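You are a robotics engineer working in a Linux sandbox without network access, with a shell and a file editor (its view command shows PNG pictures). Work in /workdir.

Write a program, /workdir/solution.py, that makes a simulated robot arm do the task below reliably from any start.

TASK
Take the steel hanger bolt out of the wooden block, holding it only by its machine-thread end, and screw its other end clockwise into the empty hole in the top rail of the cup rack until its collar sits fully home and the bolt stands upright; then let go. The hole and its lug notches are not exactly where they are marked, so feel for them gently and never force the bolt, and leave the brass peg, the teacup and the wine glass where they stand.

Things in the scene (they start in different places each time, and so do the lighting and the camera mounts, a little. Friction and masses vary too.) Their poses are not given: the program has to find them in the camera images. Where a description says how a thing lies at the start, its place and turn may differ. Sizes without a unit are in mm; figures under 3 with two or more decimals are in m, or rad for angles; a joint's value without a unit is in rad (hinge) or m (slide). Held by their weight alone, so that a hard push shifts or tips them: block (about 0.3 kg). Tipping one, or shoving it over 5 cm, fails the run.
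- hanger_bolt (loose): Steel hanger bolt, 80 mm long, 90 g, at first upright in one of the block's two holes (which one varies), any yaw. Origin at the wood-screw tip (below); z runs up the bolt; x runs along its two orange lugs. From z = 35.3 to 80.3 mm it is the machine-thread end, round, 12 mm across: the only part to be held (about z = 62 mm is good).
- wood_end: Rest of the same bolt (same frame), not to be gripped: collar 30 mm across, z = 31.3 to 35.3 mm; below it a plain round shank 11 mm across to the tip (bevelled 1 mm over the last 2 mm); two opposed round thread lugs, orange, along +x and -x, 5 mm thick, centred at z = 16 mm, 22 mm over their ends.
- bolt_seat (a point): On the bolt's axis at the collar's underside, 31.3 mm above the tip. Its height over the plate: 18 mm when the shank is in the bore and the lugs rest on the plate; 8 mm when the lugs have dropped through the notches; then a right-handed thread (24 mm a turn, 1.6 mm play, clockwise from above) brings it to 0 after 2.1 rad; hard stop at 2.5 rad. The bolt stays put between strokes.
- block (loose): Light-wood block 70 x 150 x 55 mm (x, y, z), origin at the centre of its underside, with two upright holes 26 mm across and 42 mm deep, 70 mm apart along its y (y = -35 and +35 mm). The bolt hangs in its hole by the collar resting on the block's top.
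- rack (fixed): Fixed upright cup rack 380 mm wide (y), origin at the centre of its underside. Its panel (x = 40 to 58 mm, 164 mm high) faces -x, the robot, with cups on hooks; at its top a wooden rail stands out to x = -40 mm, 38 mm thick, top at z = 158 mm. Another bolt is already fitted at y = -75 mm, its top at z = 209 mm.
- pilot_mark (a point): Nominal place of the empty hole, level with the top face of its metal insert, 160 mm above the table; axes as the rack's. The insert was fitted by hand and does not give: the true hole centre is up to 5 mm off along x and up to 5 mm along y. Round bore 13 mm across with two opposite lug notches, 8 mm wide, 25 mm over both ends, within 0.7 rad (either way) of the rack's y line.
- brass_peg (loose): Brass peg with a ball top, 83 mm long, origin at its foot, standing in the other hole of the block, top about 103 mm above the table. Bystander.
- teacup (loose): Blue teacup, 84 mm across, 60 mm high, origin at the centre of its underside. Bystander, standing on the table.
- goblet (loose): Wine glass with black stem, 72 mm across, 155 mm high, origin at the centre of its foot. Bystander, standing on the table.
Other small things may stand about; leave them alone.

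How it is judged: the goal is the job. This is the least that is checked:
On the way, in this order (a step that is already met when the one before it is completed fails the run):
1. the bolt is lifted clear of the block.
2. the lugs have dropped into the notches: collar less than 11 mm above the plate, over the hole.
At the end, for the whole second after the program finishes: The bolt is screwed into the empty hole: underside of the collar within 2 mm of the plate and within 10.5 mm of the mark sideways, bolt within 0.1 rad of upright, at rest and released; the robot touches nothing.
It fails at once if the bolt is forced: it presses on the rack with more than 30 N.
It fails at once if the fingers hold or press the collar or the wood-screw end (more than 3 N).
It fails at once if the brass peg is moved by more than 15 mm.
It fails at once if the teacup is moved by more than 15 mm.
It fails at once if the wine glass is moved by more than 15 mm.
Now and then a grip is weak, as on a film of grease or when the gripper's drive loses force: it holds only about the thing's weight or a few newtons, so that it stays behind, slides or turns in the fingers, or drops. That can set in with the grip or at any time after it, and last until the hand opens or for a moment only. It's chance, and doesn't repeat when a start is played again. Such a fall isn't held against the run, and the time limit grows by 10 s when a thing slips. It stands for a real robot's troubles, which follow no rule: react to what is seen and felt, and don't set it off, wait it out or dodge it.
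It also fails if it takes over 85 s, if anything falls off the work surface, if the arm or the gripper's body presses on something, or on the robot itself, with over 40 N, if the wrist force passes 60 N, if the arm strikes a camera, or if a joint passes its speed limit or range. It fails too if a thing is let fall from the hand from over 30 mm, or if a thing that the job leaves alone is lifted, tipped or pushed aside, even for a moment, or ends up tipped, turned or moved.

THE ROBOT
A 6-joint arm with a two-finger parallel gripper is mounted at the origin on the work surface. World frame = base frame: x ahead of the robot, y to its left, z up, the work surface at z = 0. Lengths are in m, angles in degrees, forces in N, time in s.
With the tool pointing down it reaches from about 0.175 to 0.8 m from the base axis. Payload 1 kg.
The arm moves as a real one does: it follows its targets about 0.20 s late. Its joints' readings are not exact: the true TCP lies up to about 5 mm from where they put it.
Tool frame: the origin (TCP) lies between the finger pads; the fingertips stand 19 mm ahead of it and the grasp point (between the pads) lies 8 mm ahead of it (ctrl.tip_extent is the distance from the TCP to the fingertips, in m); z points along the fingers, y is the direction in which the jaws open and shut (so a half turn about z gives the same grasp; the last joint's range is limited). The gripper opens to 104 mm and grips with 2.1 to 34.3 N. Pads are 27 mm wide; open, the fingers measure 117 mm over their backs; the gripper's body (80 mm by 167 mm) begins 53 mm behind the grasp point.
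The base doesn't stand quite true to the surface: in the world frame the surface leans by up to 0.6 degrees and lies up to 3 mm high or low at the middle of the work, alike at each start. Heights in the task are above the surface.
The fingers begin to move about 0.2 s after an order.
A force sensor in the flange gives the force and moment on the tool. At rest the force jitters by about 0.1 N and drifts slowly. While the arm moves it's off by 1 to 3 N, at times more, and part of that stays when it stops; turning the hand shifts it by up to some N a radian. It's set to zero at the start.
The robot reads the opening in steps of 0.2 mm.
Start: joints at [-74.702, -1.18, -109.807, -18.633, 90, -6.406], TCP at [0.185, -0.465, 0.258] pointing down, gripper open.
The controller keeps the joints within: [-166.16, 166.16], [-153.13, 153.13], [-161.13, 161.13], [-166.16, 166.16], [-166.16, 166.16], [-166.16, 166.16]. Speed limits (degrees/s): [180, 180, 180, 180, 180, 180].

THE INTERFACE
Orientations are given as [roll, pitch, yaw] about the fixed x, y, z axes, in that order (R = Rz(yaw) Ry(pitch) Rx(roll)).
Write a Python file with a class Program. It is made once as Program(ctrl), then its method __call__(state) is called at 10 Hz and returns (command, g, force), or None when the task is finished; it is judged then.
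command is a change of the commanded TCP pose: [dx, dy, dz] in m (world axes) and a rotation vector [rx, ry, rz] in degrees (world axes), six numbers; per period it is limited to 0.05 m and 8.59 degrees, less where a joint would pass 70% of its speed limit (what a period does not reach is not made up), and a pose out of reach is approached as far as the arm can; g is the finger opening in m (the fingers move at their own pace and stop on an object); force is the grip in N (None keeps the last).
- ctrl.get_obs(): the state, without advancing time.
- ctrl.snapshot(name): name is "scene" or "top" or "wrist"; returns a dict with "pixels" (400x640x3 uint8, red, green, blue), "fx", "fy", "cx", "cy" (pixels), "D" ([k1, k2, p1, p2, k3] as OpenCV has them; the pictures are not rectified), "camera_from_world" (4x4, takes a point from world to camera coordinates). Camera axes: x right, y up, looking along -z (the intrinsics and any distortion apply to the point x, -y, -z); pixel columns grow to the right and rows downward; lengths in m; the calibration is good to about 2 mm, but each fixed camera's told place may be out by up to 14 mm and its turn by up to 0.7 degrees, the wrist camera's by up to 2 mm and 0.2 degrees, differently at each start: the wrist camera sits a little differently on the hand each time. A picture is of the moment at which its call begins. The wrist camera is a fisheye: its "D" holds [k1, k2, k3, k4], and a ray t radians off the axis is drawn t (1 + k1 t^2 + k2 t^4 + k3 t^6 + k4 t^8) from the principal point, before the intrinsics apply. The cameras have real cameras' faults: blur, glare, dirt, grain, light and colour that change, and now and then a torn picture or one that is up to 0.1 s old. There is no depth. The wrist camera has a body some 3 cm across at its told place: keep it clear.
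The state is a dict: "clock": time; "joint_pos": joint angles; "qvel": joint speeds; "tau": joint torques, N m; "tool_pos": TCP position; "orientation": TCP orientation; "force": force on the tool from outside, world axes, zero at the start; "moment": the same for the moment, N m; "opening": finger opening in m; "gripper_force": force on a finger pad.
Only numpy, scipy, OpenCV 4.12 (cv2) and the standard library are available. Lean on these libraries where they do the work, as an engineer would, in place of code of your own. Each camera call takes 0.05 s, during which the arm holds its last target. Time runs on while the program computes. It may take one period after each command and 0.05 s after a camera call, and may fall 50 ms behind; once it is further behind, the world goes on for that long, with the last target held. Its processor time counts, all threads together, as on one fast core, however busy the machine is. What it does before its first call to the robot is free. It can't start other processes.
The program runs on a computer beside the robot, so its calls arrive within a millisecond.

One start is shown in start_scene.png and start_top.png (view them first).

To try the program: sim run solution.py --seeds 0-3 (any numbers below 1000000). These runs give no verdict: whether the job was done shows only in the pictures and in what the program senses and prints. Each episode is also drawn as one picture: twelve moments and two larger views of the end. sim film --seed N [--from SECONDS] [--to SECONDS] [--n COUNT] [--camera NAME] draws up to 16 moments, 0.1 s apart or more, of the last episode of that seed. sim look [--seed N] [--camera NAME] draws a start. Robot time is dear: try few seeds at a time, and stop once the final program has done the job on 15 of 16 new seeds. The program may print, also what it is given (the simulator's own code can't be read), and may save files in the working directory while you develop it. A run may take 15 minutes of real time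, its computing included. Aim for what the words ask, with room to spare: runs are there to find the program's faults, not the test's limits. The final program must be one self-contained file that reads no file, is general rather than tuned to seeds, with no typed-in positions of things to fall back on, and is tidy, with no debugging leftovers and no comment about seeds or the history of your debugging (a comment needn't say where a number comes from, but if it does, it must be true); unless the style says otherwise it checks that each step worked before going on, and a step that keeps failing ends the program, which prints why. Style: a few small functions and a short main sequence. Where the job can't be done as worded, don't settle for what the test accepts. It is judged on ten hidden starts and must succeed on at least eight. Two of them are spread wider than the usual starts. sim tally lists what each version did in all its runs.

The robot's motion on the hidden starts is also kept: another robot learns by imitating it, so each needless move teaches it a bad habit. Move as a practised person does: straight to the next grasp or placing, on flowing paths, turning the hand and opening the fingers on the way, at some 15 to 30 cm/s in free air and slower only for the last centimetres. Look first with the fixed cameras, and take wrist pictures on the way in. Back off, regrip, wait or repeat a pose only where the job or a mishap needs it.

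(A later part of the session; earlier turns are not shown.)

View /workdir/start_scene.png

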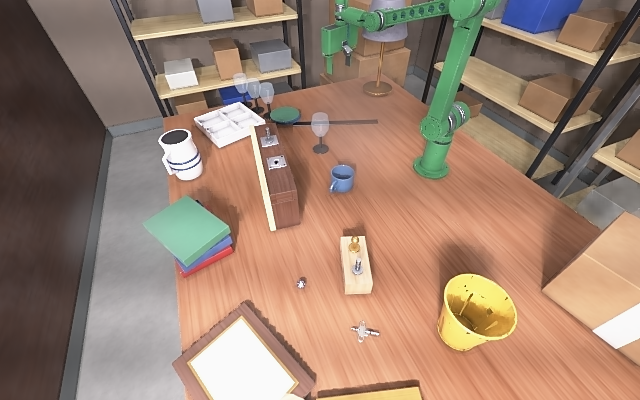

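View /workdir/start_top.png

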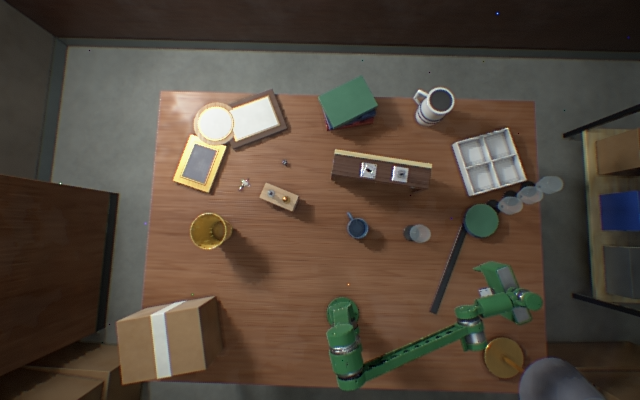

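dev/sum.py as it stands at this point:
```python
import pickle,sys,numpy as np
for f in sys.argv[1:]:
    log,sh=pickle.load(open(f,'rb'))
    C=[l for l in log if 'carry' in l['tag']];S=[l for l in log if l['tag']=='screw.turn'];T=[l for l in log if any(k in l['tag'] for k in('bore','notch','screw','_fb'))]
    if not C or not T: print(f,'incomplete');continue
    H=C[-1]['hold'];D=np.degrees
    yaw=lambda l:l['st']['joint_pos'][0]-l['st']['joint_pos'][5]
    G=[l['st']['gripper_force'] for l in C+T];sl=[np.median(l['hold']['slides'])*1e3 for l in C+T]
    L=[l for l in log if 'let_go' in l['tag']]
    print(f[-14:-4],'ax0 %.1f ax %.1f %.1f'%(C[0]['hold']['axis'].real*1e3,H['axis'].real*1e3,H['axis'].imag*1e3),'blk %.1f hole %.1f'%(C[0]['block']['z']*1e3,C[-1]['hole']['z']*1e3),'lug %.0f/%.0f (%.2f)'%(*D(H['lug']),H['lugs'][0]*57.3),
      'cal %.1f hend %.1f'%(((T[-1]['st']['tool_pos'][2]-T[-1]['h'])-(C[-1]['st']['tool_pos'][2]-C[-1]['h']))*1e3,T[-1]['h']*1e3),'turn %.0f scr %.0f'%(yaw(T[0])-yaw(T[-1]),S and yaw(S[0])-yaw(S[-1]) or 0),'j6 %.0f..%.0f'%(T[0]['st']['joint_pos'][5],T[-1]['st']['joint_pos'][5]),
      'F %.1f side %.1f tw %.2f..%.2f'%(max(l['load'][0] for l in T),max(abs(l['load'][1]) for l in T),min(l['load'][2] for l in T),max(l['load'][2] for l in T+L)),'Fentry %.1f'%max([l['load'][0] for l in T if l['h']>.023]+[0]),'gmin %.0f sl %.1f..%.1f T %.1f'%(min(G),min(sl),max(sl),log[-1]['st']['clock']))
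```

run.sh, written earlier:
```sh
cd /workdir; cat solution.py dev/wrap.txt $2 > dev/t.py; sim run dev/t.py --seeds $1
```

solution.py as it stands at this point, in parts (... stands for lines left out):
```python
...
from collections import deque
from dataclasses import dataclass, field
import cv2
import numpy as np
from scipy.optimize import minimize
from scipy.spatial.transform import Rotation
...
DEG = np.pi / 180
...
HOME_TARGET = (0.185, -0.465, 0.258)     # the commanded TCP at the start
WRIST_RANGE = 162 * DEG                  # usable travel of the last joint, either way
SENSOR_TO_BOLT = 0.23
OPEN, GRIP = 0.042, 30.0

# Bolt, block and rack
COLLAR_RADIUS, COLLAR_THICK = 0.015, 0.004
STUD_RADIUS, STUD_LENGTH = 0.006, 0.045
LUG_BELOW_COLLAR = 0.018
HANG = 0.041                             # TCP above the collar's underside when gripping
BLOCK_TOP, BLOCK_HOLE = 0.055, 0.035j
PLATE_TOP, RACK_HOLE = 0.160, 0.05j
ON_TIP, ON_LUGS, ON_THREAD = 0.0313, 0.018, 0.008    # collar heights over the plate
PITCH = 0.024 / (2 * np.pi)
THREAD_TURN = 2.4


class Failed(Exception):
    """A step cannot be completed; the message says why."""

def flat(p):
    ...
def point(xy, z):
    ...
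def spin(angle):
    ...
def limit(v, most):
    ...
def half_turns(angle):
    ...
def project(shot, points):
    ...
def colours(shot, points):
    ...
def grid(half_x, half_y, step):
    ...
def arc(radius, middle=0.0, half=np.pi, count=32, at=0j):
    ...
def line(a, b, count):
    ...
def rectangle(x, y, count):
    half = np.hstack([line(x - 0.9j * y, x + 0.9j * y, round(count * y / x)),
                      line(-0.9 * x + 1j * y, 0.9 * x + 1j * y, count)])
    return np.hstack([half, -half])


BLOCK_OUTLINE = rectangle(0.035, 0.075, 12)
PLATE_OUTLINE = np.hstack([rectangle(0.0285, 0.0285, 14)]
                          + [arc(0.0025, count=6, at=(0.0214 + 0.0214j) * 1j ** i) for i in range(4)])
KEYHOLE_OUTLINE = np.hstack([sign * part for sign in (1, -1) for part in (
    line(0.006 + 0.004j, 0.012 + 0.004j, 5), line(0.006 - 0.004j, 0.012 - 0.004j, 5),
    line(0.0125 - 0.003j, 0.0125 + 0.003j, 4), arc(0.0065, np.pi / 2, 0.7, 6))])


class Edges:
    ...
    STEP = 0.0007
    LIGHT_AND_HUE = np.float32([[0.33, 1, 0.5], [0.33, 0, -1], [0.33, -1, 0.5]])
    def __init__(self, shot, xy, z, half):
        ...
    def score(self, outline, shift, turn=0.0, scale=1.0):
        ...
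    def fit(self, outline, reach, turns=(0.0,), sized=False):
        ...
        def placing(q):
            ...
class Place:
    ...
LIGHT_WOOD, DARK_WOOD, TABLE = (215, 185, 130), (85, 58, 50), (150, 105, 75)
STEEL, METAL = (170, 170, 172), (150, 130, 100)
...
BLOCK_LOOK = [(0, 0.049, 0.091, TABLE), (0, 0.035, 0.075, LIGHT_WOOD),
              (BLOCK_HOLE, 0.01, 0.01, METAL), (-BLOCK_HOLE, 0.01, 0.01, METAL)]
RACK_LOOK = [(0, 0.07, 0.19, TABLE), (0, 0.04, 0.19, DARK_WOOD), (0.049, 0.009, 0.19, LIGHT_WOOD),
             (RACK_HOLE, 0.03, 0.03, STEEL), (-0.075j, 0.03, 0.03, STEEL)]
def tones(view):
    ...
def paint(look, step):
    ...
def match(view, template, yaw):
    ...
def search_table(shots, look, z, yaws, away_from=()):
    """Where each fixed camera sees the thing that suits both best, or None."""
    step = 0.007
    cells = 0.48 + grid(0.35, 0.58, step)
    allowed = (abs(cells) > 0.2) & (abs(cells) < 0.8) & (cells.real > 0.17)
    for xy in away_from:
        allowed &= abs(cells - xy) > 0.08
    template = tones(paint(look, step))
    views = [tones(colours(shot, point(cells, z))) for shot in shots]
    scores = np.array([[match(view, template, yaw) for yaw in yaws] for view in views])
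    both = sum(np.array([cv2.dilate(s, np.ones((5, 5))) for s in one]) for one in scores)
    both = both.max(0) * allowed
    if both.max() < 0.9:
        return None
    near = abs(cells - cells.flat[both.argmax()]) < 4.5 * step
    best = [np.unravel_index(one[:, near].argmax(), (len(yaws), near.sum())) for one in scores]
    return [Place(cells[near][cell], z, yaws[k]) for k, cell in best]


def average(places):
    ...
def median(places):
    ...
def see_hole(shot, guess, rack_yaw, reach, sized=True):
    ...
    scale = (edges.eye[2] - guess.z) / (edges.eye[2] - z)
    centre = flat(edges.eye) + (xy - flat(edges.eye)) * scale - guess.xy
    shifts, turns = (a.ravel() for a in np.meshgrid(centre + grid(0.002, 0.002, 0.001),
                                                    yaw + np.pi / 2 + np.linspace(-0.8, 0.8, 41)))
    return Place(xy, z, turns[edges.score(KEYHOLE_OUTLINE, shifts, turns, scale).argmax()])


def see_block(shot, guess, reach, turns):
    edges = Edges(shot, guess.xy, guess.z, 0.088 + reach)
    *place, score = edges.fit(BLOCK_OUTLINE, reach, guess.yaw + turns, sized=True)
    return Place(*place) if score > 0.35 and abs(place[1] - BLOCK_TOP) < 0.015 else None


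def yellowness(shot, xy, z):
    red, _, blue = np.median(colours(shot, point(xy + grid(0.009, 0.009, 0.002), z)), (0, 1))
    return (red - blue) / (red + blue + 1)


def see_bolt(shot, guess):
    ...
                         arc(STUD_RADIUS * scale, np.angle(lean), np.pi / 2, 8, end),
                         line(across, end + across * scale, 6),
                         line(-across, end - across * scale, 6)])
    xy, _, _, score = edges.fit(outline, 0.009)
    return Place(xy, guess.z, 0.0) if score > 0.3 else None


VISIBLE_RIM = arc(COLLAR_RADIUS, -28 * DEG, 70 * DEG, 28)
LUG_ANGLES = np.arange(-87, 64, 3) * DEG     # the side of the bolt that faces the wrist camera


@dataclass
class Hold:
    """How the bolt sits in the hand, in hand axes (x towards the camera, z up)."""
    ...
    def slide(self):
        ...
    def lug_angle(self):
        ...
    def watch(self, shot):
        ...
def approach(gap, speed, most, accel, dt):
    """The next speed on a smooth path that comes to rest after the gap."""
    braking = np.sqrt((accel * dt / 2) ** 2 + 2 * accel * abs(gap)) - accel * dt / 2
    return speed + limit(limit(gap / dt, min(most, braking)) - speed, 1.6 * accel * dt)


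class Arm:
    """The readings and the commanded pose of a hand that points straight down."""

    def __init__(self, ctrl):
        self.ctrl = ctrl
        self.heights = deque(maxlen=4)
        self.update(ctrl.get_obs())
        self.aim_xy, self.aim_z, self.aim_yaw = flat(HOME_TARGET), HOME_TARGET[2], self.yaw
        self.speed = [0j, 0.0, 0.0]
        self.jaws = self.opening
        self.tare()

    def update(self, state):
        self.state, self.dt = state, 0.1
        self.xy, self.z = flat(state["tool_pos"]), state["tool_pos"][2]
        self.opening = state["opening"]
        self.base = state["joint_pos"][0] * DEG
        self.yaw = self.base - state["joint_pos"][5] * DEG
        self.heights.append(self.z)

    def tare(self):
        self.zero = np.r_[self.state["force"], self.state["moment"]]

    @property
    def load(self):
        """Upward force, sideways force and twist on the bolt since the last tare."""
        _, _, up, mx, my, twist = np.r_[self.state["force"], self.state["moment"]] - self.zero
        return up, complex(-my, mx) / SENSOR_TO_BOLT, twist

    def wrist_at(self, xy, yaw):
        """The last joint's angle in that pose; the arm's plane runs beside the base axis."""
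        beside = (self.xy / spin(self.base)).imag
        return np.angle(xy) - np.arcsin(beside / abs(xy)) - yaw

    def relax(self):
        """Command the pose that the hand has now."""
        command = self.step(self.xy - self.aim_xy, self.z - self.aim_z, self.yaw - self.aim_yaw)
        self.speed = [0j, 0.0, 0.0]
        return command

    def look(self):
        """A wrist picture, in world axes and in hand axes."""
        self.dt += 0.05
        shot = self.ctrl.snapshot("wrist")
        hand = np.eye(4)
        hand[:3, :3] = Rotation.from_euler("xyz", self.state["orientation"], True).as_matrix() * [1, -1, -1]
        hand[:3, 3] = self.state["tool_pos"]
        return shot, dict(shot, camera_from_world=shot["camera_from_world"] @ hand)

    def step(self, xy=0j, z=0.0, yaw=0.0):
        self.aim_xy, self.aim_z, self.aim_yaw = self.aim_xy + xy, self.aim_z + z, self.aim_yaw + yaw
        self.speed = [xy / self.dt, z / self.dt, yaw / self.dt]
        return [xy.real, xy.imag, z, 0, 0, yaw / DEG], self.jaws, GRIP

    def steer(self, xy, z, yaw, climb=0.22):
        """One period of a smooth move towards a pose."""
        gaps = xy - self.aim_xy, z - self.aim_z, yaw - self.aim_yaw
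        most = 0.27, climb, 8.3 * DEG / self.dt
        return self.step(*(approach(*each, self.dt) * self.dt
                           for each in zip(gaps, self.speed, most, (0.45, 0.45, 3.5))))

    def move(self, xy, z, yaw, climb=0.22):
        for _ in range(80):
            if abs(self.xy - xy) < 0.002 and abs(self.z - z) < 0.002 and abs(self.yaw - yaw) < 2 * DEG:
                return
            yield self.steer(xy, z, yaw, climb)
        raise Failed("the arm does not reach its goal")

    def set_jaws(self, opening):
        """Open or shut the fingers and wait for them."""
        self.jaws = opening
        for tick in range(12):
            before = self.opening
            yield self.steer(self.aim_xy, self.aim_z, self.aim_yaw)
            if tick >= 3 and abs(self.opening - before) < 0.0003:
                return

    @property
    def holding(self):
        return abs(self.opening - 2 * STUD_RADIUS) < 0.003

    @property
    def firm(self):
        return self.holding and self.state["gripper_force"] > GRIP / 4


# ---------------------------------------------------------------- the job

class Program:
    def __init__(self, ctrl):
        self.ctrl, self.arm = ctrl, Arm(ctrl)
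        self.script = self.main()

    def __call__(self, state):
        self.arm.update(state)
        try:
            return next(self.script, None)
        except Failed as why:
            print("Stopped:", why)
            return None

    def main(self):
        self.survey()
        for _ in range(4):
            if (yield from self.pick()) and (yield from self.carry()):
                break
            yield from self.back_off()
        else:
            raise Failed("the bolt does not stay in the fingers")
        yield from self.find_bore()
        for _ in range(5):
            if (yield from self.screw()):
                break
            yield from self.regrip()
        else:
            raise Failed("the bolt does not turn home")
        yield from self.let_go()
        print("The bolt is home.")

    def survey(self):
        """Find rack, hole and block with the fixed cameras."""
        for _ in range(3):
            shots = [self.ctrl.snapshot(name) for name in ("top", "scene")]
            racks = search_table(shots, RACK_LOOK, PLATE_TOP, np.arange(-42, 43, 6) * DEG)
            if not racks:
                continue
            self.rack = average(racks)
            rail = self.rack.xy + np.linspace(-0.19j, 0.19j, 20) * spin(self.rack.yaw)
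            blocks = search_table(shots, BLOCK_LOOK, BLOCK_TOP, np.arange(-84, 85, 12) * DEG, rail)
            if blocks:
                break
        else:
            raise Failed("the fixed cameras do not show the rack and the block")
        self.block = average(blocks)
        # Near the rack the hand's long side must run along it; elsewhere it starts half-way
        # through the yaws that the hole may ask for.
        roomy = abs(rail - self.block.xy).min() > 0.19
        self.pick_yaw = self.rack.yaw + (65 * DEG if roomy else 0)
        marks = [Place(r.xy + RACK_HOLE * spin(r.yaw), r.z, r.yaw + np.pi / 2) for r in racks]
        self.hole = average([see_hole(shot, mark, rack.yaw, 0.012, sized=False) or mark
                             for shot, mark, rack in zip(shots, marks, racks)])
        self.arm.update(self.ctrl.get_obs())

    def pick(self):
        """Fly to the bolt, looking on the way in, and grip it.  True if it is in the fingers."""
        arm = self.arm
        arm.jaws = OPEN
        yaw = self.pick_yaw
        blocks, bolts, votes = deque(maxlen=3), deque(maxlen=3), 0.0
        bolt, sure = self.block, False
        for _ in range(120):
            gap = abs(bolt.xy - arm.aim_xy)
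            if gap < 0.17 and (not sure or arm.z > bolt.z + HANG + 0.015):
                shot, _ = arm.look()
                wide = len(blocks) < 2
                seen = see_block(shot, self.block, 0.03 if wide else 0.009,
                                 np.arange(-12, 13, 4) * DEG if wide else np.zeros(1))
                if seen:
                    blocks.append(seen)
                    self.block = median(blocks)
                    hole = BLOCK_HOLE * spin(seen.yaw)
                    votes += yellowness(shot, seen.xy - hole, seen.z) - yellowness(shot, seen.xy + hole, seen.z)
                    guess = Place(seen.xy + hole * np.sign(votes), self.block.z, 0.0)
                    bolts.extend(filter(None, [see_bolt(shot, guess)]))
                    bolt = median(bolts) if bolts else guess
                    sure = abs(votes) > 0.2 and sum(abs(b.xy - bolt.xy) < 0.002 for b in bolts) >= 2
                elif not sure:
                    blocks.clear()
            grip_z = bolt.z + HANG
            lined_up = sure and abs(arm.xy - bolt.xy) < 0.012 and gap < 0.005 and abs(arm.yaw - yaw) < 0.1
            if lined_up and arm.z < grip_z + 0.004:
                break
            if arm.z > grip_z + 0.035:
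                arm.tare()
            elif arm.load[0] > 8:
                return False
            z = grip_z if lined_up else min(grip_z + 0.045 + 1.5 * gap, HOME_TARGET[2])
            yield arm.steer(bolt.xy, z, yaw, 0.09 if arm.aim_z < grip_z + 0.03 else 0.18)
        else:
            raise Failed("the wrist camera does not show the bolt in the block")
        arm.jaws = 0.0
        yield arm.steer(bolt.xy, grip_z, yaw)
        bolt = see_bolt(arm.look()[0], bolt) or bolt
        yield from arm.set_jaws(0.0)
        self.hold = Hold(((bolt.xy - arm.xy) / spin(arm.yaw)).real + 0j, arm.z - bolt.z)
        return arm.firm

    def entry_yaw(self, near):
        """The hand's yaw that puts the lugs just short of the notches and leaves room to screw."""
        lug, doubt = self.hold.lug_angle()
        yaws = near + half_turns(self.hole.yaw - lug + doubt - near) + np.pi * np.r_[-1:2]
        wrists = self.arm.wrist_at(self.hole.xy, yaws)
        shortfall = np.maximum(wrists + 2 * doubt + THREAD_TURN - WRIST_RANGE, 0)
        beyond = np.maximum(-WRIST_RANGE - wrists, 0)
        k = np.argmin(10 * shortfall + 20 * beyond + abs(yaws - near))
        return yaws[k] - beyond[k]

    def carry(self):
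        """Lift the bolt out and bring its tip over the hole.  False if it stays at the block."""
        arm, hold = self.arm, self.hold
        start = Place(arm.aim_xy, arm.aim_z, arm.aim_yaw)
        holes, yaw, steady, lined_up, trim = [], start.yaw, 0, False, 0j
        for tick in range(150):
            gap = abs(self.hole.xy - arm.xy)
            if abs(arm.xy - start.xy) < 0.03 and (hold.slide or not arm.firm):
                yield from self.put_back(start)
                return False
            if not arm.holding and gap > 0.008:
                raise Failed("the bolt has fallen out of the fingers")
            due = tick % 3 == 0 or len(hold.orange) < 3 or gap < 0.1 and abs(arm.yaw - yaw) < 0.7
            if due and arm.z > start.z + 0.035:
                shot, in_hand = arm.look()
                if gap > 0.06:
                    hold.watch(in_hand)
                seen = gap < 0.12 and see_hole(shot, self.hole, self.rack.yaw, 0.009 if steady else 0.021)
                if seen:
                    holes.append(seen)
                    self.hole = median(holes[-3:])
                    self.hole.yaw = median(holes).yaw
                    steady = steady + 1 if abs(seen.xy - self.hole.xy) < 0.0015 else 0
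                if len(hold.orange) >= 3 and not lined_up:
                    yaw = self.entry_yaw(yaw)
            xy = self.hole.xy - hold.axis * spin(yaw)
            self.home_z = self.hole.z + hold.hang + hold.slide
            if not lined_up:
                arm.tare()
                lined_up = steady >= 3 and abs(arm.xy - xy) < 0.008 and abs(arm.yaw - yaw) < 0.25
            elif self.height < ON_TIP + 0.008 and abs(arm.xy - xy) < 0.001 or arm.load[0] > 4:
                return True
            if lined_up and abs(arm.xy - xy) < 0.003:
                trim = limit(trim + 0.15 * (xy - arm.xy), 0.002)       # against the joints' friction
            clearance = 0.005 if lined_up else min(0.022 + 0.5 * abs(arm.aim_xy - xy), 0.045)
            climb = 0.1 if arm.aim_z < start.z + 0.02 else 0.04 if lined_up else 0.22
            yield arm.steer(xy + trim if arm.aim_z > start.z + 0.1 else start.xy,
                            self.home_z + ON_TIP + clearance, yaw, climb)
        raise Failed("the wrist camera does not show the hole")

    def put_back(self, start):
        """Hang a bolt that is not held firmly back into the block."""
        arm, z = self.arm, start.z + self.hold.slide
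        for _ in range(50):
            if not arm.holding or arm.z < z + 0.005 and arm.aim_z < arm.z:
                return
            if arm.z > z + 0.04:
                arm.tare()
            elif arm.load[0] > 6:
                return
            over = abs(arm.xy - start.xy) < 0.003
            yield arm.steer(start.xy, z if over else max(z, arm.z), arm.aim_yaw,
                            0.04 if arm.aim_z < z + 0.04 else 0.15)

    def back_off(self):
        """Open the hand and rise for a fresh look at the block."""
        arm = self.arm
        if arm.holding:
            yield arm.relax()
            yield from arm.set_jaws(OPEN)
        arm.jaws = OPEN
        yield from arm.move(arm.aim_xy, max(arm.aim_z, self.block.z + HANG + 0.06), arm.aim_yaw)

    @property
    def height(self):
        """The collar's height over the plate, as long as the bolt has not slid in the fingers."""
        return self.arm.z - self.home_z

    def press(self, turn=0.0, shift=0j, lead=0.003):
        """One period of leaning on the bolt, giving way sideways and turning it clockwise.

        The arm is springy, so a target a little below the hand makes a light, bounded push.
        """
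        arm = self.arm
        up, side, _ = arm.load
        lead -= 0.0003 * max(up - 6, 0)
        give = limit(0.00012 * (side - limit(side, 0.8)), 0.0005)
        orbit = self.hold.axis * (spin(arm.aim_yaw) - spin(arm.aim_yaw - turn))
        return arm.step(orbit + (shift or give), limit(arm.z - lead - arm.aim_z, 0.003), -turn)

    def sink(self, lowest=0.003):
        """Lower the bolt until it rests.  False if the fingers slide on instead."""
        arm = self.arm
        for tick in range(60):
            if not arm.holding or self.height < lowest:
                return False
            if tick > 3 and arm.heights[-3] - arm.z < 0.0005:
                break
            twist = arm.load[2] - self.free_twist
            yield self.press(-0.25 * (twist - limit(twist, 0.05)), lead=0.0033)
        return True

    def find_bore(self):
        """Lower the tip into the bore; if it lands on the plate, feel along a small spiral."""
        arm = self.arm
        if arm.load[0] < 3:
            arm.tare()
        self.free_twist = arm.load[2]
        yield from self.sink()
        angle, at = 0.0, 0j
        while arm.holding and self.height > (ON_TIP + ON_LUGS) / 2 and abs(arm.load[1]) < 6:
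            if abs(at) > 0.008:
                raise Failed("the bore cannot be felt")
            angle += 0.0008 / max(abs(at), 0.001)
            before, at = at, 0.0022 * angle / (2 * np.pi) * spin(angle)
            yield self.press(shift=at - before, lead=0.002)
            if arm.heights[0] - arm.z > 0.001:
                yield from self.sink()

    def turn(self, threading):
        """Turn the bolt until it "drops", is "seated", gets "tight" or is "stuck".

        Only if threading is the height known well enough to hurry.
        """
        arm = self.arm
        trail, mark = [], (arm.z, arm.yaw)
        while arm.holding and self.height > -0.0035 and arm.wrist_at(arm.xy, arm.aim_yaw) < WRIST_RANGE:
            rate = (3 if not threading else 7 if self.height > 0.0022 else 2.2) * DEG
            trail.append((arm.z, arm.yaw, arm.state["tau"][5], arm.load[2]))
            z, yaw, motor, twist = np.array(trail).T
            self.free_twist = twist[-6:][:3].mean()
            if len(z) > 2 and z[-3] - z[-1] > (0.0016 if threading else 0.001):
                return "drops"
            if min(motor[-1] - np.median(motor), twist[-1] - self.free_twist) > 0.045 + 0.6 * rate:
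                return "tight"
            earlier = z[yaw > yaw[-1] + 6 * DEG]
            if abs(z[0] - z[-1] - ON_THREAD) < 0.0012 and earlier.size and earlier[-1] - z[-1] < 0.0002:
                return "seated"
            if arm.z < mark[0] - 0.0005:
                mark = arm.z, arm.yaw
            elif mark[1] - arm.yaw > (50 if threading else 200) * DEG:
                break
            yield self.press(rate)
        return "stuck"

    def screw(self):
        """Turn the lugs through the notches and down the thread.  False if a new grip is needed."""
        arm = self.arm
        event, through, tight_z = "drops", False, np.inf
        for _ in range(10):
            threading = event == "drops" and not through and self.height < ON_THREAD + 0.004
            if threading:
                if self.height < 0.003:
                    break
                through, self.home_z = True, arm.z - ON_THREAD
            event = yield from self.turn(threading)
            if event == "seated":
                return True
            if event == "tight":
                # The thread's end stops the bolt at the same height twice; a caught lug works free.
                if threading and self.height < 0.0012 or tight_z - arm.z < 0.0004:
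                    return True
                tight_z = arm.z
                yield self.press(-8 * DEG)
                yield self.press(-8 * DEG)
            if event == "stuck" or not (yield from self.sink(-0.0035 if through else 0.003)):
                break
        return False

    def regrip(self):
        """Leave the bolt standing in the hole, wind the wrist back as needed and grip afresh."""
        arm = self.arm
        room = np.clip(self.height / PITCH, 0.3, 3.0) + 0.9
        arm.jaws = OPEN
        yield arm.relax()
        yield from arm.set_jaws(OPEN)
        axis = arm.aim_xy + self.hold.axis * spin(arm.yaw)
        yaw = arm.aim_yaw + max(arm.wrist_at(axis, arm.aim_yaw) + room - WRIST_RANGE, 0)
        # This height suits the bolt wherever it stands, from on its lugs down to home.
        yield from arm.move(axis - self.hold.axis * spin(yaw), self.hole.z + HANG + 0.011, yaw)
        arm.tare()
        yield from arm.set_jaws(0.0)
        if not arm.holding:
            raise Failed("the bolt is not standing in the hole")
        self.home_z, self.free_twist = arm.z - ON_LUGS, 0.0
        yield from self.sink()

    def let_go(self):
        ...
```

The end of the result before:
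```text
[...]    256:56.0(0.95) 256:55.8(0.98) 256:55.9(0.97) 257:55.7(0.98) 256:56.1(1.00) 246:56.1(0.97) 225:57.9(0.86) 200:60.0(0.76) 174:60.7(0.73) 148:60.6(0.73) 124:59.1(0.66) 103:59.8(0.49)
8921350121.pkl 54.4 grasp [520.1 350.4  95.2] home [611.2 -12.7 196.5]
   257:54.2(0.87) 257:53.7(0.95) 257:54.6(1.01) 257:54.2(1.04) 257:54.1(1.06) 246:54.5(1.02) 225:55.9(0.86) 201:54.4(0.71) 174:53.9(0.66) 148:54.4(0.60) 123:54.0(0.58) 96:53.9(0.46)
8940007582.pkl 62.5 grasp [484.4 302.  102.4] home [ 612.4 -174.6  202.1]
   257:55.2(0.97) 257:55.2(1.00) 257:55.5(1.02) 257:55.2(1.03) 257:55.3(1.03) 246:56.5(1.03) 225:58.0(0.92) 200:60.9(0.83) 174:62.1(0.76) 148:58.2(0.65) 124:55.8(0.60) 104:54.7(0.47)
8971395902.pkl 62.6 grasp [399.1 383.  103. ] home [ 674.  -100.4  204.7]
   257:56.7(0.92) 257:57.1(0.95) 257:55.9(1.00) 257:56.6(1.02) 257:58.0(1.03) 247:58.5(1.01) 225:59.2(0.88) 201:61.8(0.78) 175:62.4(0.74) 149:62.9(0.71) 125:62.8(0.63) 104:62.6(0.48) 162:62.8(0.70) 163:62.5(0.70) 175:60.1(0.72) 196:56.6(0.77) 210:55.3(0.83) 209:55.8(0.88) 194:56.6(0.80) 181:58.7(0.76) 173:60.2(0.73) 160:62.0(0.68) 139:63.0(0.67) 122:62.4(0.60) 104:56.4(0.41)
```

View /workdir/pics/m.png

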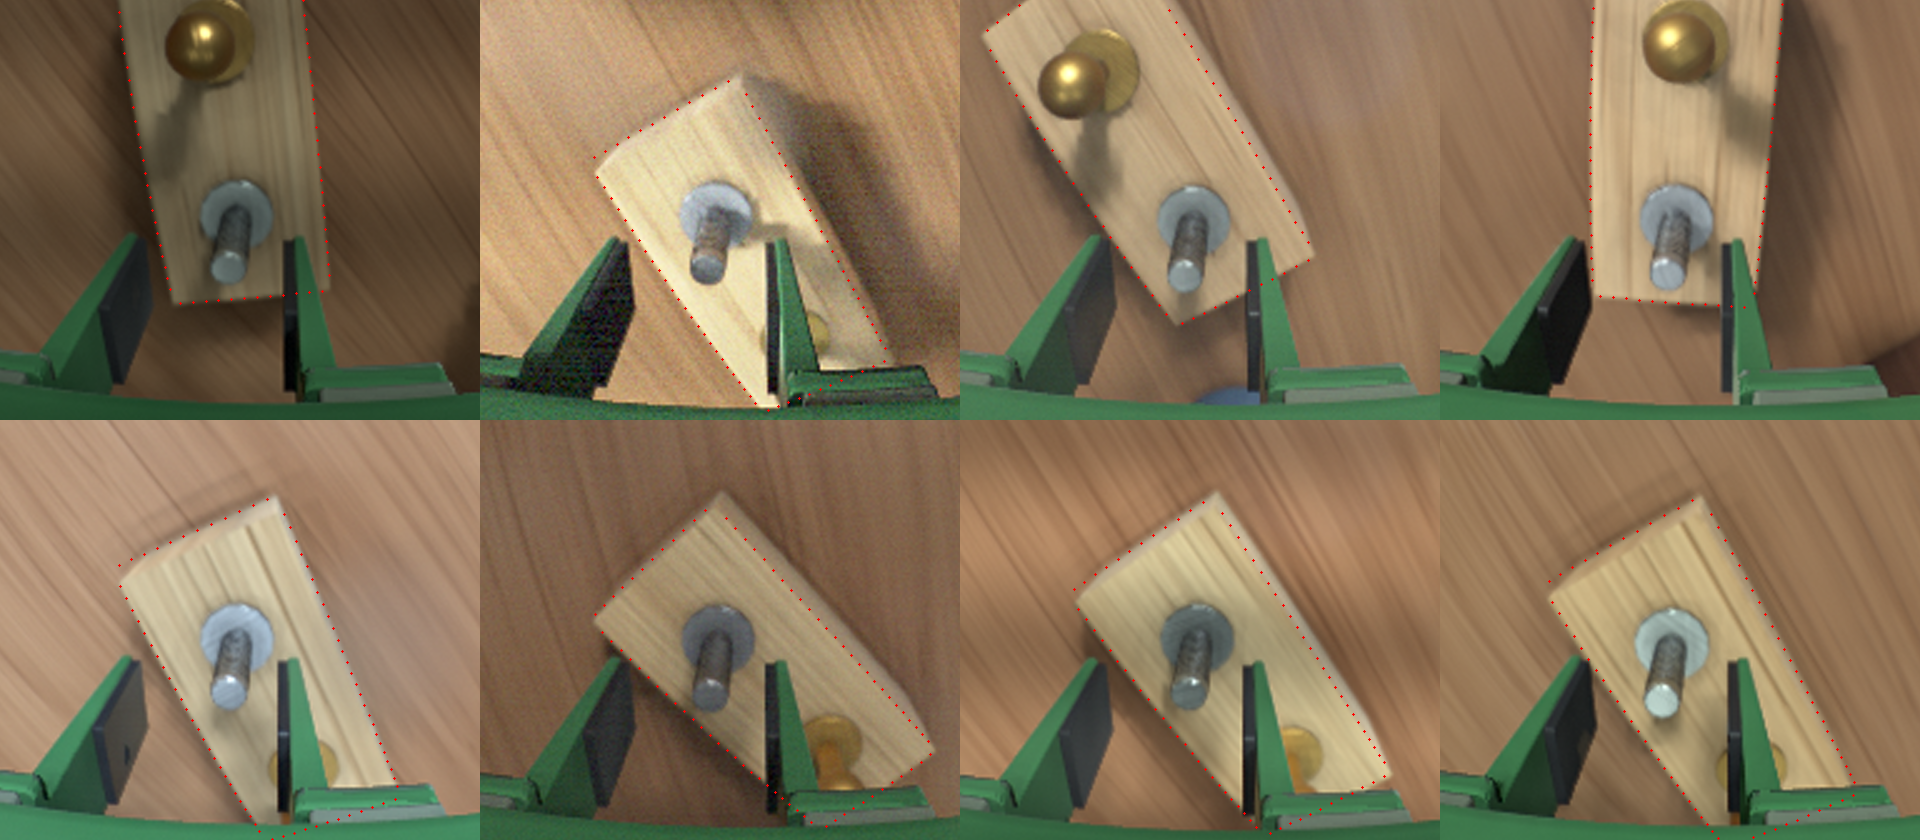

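```bash
cd /workdir; python3 - <<'E'
s=open('solution.py').read()
s=s.replace('HANG = 0.041 ','HANG = 0.043 ')
s=s.replace('rectangle(0.0285, 0.0285, 14)','rectangle(0.0284, 0.0284, 14)').replace('(0.0214 + 0.0214j)','(0.0213 + 0.0213j)')
s=s.replace('''    """Where each fixed camera sees the thing that suits both best, or None."""''','''    """The match that suits both fixed cameras best: its score and each camera's place for it."""''')
s=s.replace('''    if both.max() < 0.9:
        return None
''','').replace("return [Place(cells[near][cell], z, yaws[k]) for k, cell in best]","return both.max(), [Place(cells[near][cell], z, yaws[k]) for k, cell in best]")
a=s.index('def see_block'); b=s.index('def yellowness')
s=s[:a]+'''def see_block(shot, guess, wide, sized):
    """The block's top face, or None."""
    reach, turns = (0.03, np.arange(-12, 13, 4) * DEG) if wide else (0.009, np.zeros(1))
    edges = Edges(shot, guess.xy, guess.z, 0.088 + reach)
    *place, score = edges.fit(BLOCK_OUTLINE, reach, guess.yaw + turns, sized)
    return Place(*place) if score > 0.35 and abs(place[1] - BLOCK_TOP) < 0.015 else None


'''+s[b:]
s=s.replace('''VISIBLE_RIM = arc''','''class BoltTracker:
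    """The bolt in the block, refined picture by picture."""

    def __init__(self, block):
        self.block = self.place = block
        self.tops, self.votes = [], 0.0
        self.restart()

    def restart(self):
        self.bolts, self.locked, self.sure = deque(maxlen=3), False, False

    def watch(self, shot, far):
        # From close by, the block's upper and lower edges merge and falsify its size.
        block = see_block(shot, self.block, wide=not self.locked, sized=far)
        self.locked = bool(block) and abs(block.xy - self.block.xy) < 0.007
        if not block:
            return
        if far:
            self.tops.append(block.z)
            block.z = np.median(self.tops)
        self.block, hole = block, BLOCK_HOLE * spin(block.yaw)
        self.votes += yellowness(shot, block.xy - hole, block.z) - yellowness(shot, block.xy + hole, block.z)
        guess = Place(block.xy + hole * np.sign(self.votes), block.z, 0.0)
        self.bolts.extend(filter(None, [see_bolt(shot, guess)]))
        self.place = median(self.bolts) if self.bolts else guess
        self.sure = abs(self.votes) > 0.2 and sum(abs(b.xy - self.place.xy) < 0.002 for b in self.bolts) >= 2


class HoleTracker:
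    """The keyhole in the rack, refined picture by picture."""

    def __init__(self, place, rack_yaw):
        self.place, self.rack_yaw = place, rack_yaw
        self.seen, self.steady = [], 0

    def watch(self, shot):
        hole = see_hole(shot, self.place, self.rack_yaw, 0.009 if self.steady else 0.021)
        if hole:
            self.seen.append(hole)
            self.place = Place(median(self.seen[-3:]).xy, median(self.seen[-5:]).z, median(self.seen).yaw)
            self.steady = self.steady + 1 if abs(hole.xy - self.place.xy) < 0.0015 else 0


VISIBLE_RIM = arc''')
s=s.replace('''    def relax(self):
        """Command the pose that the hand has now."""
        command = self.step(self.xy - self.aim_xy, self.z - self.aim_z, self.yaw - self.aim_yaw)
        self.speed = [0j, 0.0, 0.0]
        return command

''','')
s=s.replace('''        most = 0.27, climb, 8.3 * DEG / self.dt
''','''        # The last joint must undo the base's swing too, and may not outrun its limit.
        most = 0.27, climb, min(8.3 * DEG / self.dt, 11.5 * DEG / self.dt - abs(self.speed[0] / self.xy))
''')
s=s.replace('''    @property
    def holding''','''    def release(self):
        """Take the load off the bolt and open the fingers."""
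        self.jaws = OPEN
        yield self.step(self.xy - self.aim_xy, self.z + 0.002 - self.aim_z, self.yaw - self.aim_yaw)
        self.speed = [0j, 0.0, 0.0]
        yield from self.set_jaws(OPEN)
        if self.opening < OPEN - 0.005:
            raise Failed("the fingers do not open")

    @property
    def holding''')
a=s.index('class Program:')
s=s[:a]+'''class Program:
    def __init__(self, ctrl):
        self.ctrl, self.arm = ctrl, Arm(ctrl)
        self.script = self.main()

    def __call__(self, state):
        self.arm.update(state)
        try:
            return next(self.script, None)
        except Failed as why:
            print("Stopped:", why)
            return None

    def main(self):
        self.survey()
        for _ in range(4):
            if (yield from self.pick()) and (yield from self.lift()) and (yield from self.carry()):
                break
            yield from self.back_off()
        else:
            raise Failed("the bolt does not stay in the fingers")
        yield from self.find_bore()
        for _ in range(5):
            if (yield from self.screw()):
                break
            yield from self.regrip()
        else:
            raise Failed("the bolt does not turn home")
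        yield from self.let_go()
        print("The bolt is home.")

    def survey(self):
        """Find rack, hole and block with the fixed cameras."""
        for needed in (1.15, 1.15, 1.1, 0.9):
            shots = [self.ctrl.snapshot(name) for name in ("top", "scene")]
            rack_score, racks = search_table(shots, RACK_LOOK, PLATE_TOP, np.arange(-42, 43, 6) * DEG)
            rack = average(racks)
            rail = rack.xy + np.linspace(-0.19j, 0.19j, 20) * spin(rack.yaw)
            block_score, blocks = search_table(shots, BLOCK_LOOK, BLOCK_TOP, np.arange(-84, 85, 12) * DEG, rail)
            if min(rack_score, block_score) > needed:
                break
        else:
            raise Failed("the fixed cameras do not show the rack and the block")
        marks = [Place(r.xy + RACK_HOLE * spin(r.yaw), r.z, r.yaw + np.pi / 2) for r in racks]
        holes = [see_hole(shot, mark, rack.yaw, 0.012, sized=False) or mark for shot, mark in zip(shots, marks)]
        self.hole, self.bolt = HoleTracker(average(holes), rack.yaw), BoltTracker(average(blocks))
        # Near the rack the hand's long side must run along it; elsewhere the hand starts
        # half-way through the yaws that the hole may ask for.
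        roomy = abs(rail - self.bolt.place.xy).min() > 0.19
        self.pick_yaw = rack.yaw + (65 * DEG if roomy else 0)

    def pick(self):
        """Fly to the bolt, looking on the way in, and grip it.  True if it is firmly held."""
        arm, bolt, yaw = self.arm, self.bolt, self.pick_yaw
        arm.jaws = OPEN
        bolt.restart()
        for _ in range(120):
            if abs(bolt.place.xy - arm.aim_xy) < 0.17 and (not bolt.sure or arm.z > bolt.place.z + HANG + 0.015):
                bolt.watch(arm.look()[0], far=arm.z > 0.22)
            xy, z = bolt.place.xy, bolt.place.z + HANG
            gap = abs(xy - arm.aim_xy)
            lined_up = bolt.sure and gap < 0.005 and abs(arm.xy - xy) < 0.012 and abs(arm.yaw - yaw) < 0.1
            if lined_up and arm.z < z + 0.004:
                return (yield from self.grip())
            if arm.z > z + 0.035:
                arm.tare()
            elif arm.load[0] > 8:
                return False
            yield arm.steer(xy, z if lined_up else min(z + 0.045 + 1.5 * gap, HOME_TARGET[2]), yaw,
                            0.08 if arm.aim_z < z + 0.04 else 0.18)
        raise Failed("the wrist camera does not show the bolt in the block")

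    def grip(self):
        """Shut the fingers, with a last look while they start to move."""
        arm, bolt = self.arm, self.bolt.place
        arm.jaws = 0.0
        yield arm.steer(bolt.xy, bolt.z + HANG, self.pick_yaw)
        bolt = see_bolt(arm.look()[0], bolt) or bolt
        yield from arm.set_jaws(0.0)
        self.hold = Hold(complex(((bolt.xy - arm.xy) / spin(arm.yaw)).real), arm.z - bolt.z)
        self.picked_at = Place(arm.aim_xy, arm.aim_z, arm.aim_yaw)
        return arm.firm

    def lift(self):
        """Draw the bolt straight up out of the block.  False if the grip gives way."""
        arm, start = self.arm, self.picked_at
        while arm.aim_z < start.z + 0.1:
            if not arm.firm:
                yield from self.put_back()
                return False
            if arm.z > start.z + 0.035:
                self.hold.watch(arm.look()[1])
            yield arm.steer(start.xy, start.z + 0.18, start.yaw, 0.1 if arm.aim_z < start.z + 0.02 else 0.22)
        return True

    def entry_yaw(self, near):
        """The hand's yaw that puts the lugs just short of the notches and leaves room to screw."""
        hole, (lug, doubt) = self.hole.place, self.hold.lug_angle()
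        yaws = near + half_turns(hole.yaw - lug + doubt - near) + np.pi * np.r_[-1:2]
        wrists = self.arm.wrist_at(hole.xy, yaws)
        shortfall = np.maximum(wrists + 2 * doubt + THREAD_TURN - WRIST_RANGE, 0)
        beyond = np.maximum(-WRIST_RANGE - wrists, 0)
        k = np.argmin(10 * shortfall + 20 * beyond + abs(yaws - near))
        return yaws[k] - beyond[k]

    def carry(self):
        """Bring the bolt's tip just over the hole.  False if it had to go back into the block."""
        arm, hold, hole = self.arm, self.hold, self.hole
        yaw, lined_up, trim = arm.aim_yaw, False, 0j
        for tick in range(150):
            gap = abs(hole.place.xy - arm.xy)
            if abs(arm.xy - self.picked_at.xy) < 0.03 and (hold.slide or not arm.firm):
                yield from self.put_back()
                return False
            if not arm.holding and gap > 0.008:
                raise Failed("the bolt has fallen out of the fingers")
            if tick % 3 == 0 or len(hold.orange) < 3 or gap < 0.1 and abs(arm.yaw - yaw) < 0.7:
                shot, in_hand = arm.look()
                if gap > 0.06:                   # the collar does not stand out against the plate
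                    hold.watch(in_hand)
                if gap < 0.12:
                    hole.watch(shot)
            if len(hold.orange) >= 3 and not lined_up:
                yaw = self.entry_yaw(yaw)
            xy = hole.place.xy - hold.axis * spin(yaw)
            miss = abs(xy - arm.xy)
            self.home_z = hole.place.z + hold.hang + hold.slide
            if not lined_up:
                arm.tare()
                lined_up = hole.steady >= 3 and miss < 0.008 and abs(arm.yaw - yaw) < 0.25
            elif self.height < ON_TIP + 0.008 and miss < 0.001 or arm.load[0] > 4:
                return True
            elif miss < 0.004:                   # make up for the joints' friction
                trim = limit(trim + 0.15 * (xy - arm.xy), 0.003)
            clearance = 0.005 if lined_up else min(0.022 + 0.5 * abs(arm.aim_xy - xy), 0.045)
            yield arm.steer(xy + trim, self.home_z + ON_TIP + clearance, yaw, 0.04 if lined_up else 0.22)
        raise Failed("the bolt cannot be lined up with the hole")

    def put_back(self):
        """Hang a bolt that is not held firmly back into the block."""
        arm, start = self.arm, self.picked_at
        z = start.z + self.hold.slide
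        arm.tare()
        for _ in range(50):
            if not arm.holding or arm.load[0] > 6 or arm.aim_z < arm.z < z + 0.005:
                return
            over = abs(arm.xy - start.xy) < 0.003
            yield arm.steer(start.xy, z if over else max(z, arm.z), start.yaw,
                            0.04 if arm.aim_z < z + 0.045 else 0.15)

    def back_off(self):
        """Open the hand and rise for a fresh look at the block."""
        arm = self.arm
        if arm.holding:
            yield from arm.release()
        arm.jaws = OPEN
        clear = self.bolt.place.z + HANG + 0.045
        while min(arm.z + 0.01, arm.aim_z + 0.001) < clear:
            yield arm.steer(arm.aim_xy, clear, arm.aim_yaw)

    @property
    def height(self):
        """The collar's height over the plate, as long as the bolt has not slid in the fingers."""
        return self.arm.z - self.home_z

    def press(self, turn=0.0, shift=0j, lead=0.003):
        """One period of leaning on the bolt, giving way sideways and turning it clockwise.

        The arm is springy, so a target a little below the hand makes a light, bounded push.
        """
        arm = self.arm
        up, side, _ = arm.load
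        lead -= 0.0003 * max(up - 6, 0)
        give = limit(0.00012 * (side - limit(side, 0.8)), 0.0005)
        orbit = self.hold.axis * (spin(arm.aim_yaw) - spin(arm.aim_yaw - turn))
        return arm.step(orbit + (shift or give), limit(arm.z - lead - arm.aim_z, 0.003), -turn)

    def sink(self, lowest=SLID_BELOW):
        """Lower the bolt until it rests, letting a notch's edge turn it in.

        False if the hand goes lower than the bolt can: the fingers are sliding along it.
        """
        arm = self.arm
        for tick in range(60):
            if not arm.holding or self.height < lowest:
                return False
            if tick > 3 and arm.heights[-3] - arm.z < 0.0005:
                break
            twist = arm.load[2] - self.free_twist
            yield self.press(-0.25 * (twist - limit(twist, 0.05)), lead=0.0033)
        return True

    def find_bore(self):
        """Lower the tip into the bore; if it lands on the plate, feel along a small spiral."""
        arm = self.arm
        if arm.load[0] < 3:
            arm.tare()
        self.free_twist = arm.load[2]
        yield from self.sink()
        angle, at = 0.0, 0j
        # A wall that pushes back sideways also means that the shank is in the bore.
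        while arm.holding and self.height > (ON_TIP + ON_LUGS) / 2 and abs(arm.load[1]) < 7:
            if abs(at) > 0.009:
                raise Failed("the bore cannot be felt")
            angle += 0.0009 / max(abs(at), 0.001)
            before, at = at, 0.0025 * angle / (2 * np.pi) * spin(angle)
            yield self.press(shift=at - before, lead=0.002)
            if arm.heights[0] - arm.z > 0.001:
                yield from self.sink()

    def turn(self, threading):
        """Turn the bolt until it "drops", is "seated", gets "tight" or is "stuck".

        Only if threading is the height known well enough to hurry.
        """
        arm = self.arm
        trail, progress = [], (arm.z, arm.yaw)
        while arm.holding and self.height > PAST_HOME and arm.wrist_at(arm.xy, arm.aim_yaw) < WRIST_RANGE:
            rate = (3 if not threading else 7 if self.height > 0.0022 else 2.2) * DEG
            trail.append((arm.z, arm.yaw, arm.state["tau"][5], arm.load[2]))
            z, yaw, motor, twist = np.array(trail).T
            self.free_twist = twist[-6:][:3].mean()
            if len(z) > 2 and z[-3] - z[-1] > (0.0016 if threading else 0.001):
                return "drops"
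            if min(motor[-1] - np.median(motor), twist[-1] - self.free_twist) > 0.045 + 0.6 * rate:
                return "tight"
            earlier = z[yaw > yaw[-1] + 6 * DEG]
            if abs(z[0] - z[-1] - ON_THREAD) < 0.0012 and earlier.size and earlier[-1] - z[-1] < 0.0002:
                return "seated"
            if arm.z < progress[0] - 0.0005:
                progress = arm.z, arm.yaw
            elif progress[1] - arm.yaw > (50 if threading else 200) * DEG:
                break
            yield self.press(rate)
        return "stuck"

    def screw(self):
        """Turn the lugs through the notches and down the thread.  False if a new grip is needed."""
        arm = self.arm
        if self.height < SLID_BELOW:
            return False
        event, through, tight_z = "drops", False, np.inf
        for _ in range(10):
            threading = event == "drops" and not through and self.height < ON_THREAD + 0.0045
            if threading:
                through, self.home_z = True, arm.z - ON_THREAD
            event = yield from self.turn(threading)
            if event == "seated":
                return True
            if event == "tight":
                # The thread's end stops the bolt twice at the same height; a caught lug works free.
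                if threading and self.height < 0.0012 or tight_z - arm.z < 0.0004:
                    return True
                tight_z = arm.z
                for _ in range(2):
                    yield self.press(-8 * DEG)
            if event == "stuck" or not (yield from self.sink(PAST_HOME if through else SLID_BELOW)):
                break
        return False

    def regrip(self):
        """Leave the bolt standing in the hole, wind the wrist back as needed and grip afresh."""
        arm = self.arm
        room = np.clip(self.height / PITCH, 0.3, 3.0) + 0.9
        yield from arm.release()
        axis = arm.aim_xy + self.hold.axis * spin(arm.aim_yaw)
        yaw = arm.aim_yaw + max(arm.wrist_at(axis, arm.aim_yaw) + room - WRIST_RANGE, 0)
        # This height suits the bolt wherever it stands, from on its lugs down to home.
        yield from arm.move(axis - self.hold.axis * spin(yaw), self.hole.place.z + HANG + 0.01, yaw)
        arm.tare()
        yield from arm.set_jaws(0.0)
        if not arm.holding:
            raise Failed("the bolt is not standing in the hole")
        self.home_z, self.free_twist = arm.z - ON_LUGS, 0.0
        yield from self.sink()

    def let_go(self):
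        arm = self.arm
        yield from arm.release()
        yield from arm.move(arm.aim_xy, arm.aim_z + 0.055, arm.aim_yaw)
'''
s=s.replace("PITCH = 0.024","SLID_BELOW, PAST_HOME = 0.004, -0.0035               # too low before, and on, the thread\nPITCH = 0.024")
open('solution.py','w').write(s)
w=open('dev/wrap.txt').read().replace("vars(s.hole)","vars(s.hole.place)").replace("dict(vars(s.block)) if hasattr(s,'block')","dict(vars(s.bolt.block)) if hasattr(s,'bolt')")
open('dev/wrap.txt','w').write(w)
E
mkdir -p data/b3; mv data/r* data/b3; sh dev/run.sh 13,15,16,17,18,19 | grep -v -e drawn -e printed; python3 dev/sum.py data/r*
```

```text
seed 13: ran (22.46 s, 0.21 s of it while the program computed)
  peaks (forces smoothed over 0.04 s; joint_speed as a share of its limit): {'wrist_N': 7.76, 'joint_speed': 0.34}
    The bolt is home.
    /workdir/data/r9363745147.pkl PICK@0.0 grip@4.9 set_jaws@5.0 LIFT@5.5 put_back@5.6 release@5.9 set_jaws@6.0 BACK_OFF@6.5 PICK@7.0 grip@7.9 set_jaws@8.0 LIFT@8.5 CARRY@9.2 sink@12.6 turn@14.8 release@19.7 set_jaws@19.8 move@20.3 @21.2
seed 15: ran (16.18 s, 0.23 s of it while the program computed)
  peaks (forces smoothed over 0.04 s; joint_speed as a share of its limit): {'wrist_N': 7.91, 'joint_speed': 0.43}
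    The bolt is home.
    /workdir/data/r9318189461.pkl PICK@0.0 grip@4.3 set_jaws@4.4 LIFT@4.9 CARRY@5.6 sink@8.2 turn@10.8 release@13.4 set_jaws@13.5 move@14.0 @14.9
seed 16: ran (17.32 s, 0.32 s of it while the program computed)
  peaks (forces smoothed over 0.04 s; joint_speed as a share of its limit): {'wrist_N': 8.36, 'joint_speed': 0.43}
    The bolt is home.
    /workdir/data/r9338373065.pkl PICK@0.0 grip@5.0 set_jaws@5.1 LIFT@5.6 CARRY@6.3 sink@9.5 turn@12.1 release@14.5 set_jaws@14.6 move@15.1 @16.0
seed 17: ran (16.75 s)
  peaks (forces smoothed over 0.04 s; joint_speed as a share of its limit): {'wrist_N': 8.71, 'joint_speed': 0.43}
    The bolt is home.
    /workdir/data/r9327063714.pkl PICK@0.0 grip@4.4 set_jaws@4.5 LIFT@5.0 CARRY@5.7 sink@8.3 turn@10.2 sink@10.6 turn@11.3 release@13.9 set_jaws@14.1 move@14.6 @15.4
seed 18: ran (16.92 s, 0.12 s of it while the program computed)
  peaks (forces smoothed over 0.04 s; joint_speed as a share of its limit): {'wrist_N': 6.97, 'joint_speed': 0.57}
    The bolt is home.
    /workdir/data/r9445355015.pkl PICK@0.0 grip@4.6 set_jaws@4.7 LIFT@5.2 CARRY@5.9 sink@8.6 turn@11.4 release@14.1 set_jaws@14.2 move@14.7 @15.6
seed 19: ran (17.79 s, 0.14 s of it while the program computed)
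  peaks (forces smoothed over 0.04 s; joint_speed as a share of its limit): {'wrist_N': 8.46, 'joint_speed': 0.54}
    The bolt is home.
    /workdir/data/r9455420583.pkl PICK@0.0 grip@4.5 set_jaws@4.6 LIFT@5.0 CARRY@5.8 sink@8.0 turn@9.8 sink@11.7 turn@12.5 release@15.0 set_jaws@15.1 move@15.6 @16.5
6 run
9318189461 ax0 -0.7 ax -0.8 2.7 blk 55.6 hole 156.4 lug -56/12 (0.24) cal -0.4 hend 0.4 turn 132 scr 133 j6 5..137 F 7.9 side 2.7 tw -0.04..0.05 Fentry 0.2 gmin 30 sl -0.4..-0.2 T 14.9
9327063714 ax0 -2.0 ax -2.1 1.6 blk 55.1 hole 157.0 lug 21/12 (0.26) cal -1.1 hend 0.5 turn 147 scr 146 j6 -83..62 F 8.8 side 4.8 tw -0.10..0.09 Fentry 0.9 gmin 30 sl -0.1..0.3 T 15.4
9338373065 ax0 -1.3 ax -1.3 1.3 blk 55.2 hole 156.1 lug -65/12 (0.12) cal -1.6 hend 0.6 turn 128 scr 128 j6 -33..95 F 8.3 side 3.8 tw -0.05..0.07 Fentry 1.0 gmin 30 sl -0.7..0.4 T 16.0
9363745147 ax0 -1.0 ax -1.2 0.3 blk 57.1 hole 155.3 lug 78/35 (0.01) cal 0.0 hend 5.8 turn 138 scr 138 j6 -62..75 F 9.3 side 3.3 tw -0.18..0.01 Fentry 1.7 gmin 30 sl -0.5..-0.1 T 21.2
9445355015 ax0 -1.1 ax -1.2 1.0 blk 54.8 hole 158.8 lug -7/12 (0.26) cal -2.2 hend 0.2 turn 142 scr 139 j6 -113..29 F 8.3 side 2.8 tw -0.15..0.02 Fentry 0.5 gmin 30 sl -0.2..0.4 T 15.6
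9455420583 ax0 -1.8 ax -1.7 1.7 blk 56.3 hole 158.2 lug 78/35 (0.04) cal 0.2 hend 0.6 turn 187 scr 187 j6 -53..135 F 9.0 side 2.9 tw -0.07..0.03 Fentry 0.4 gmin 30 sl -0.1..0.1 T 16.5
```

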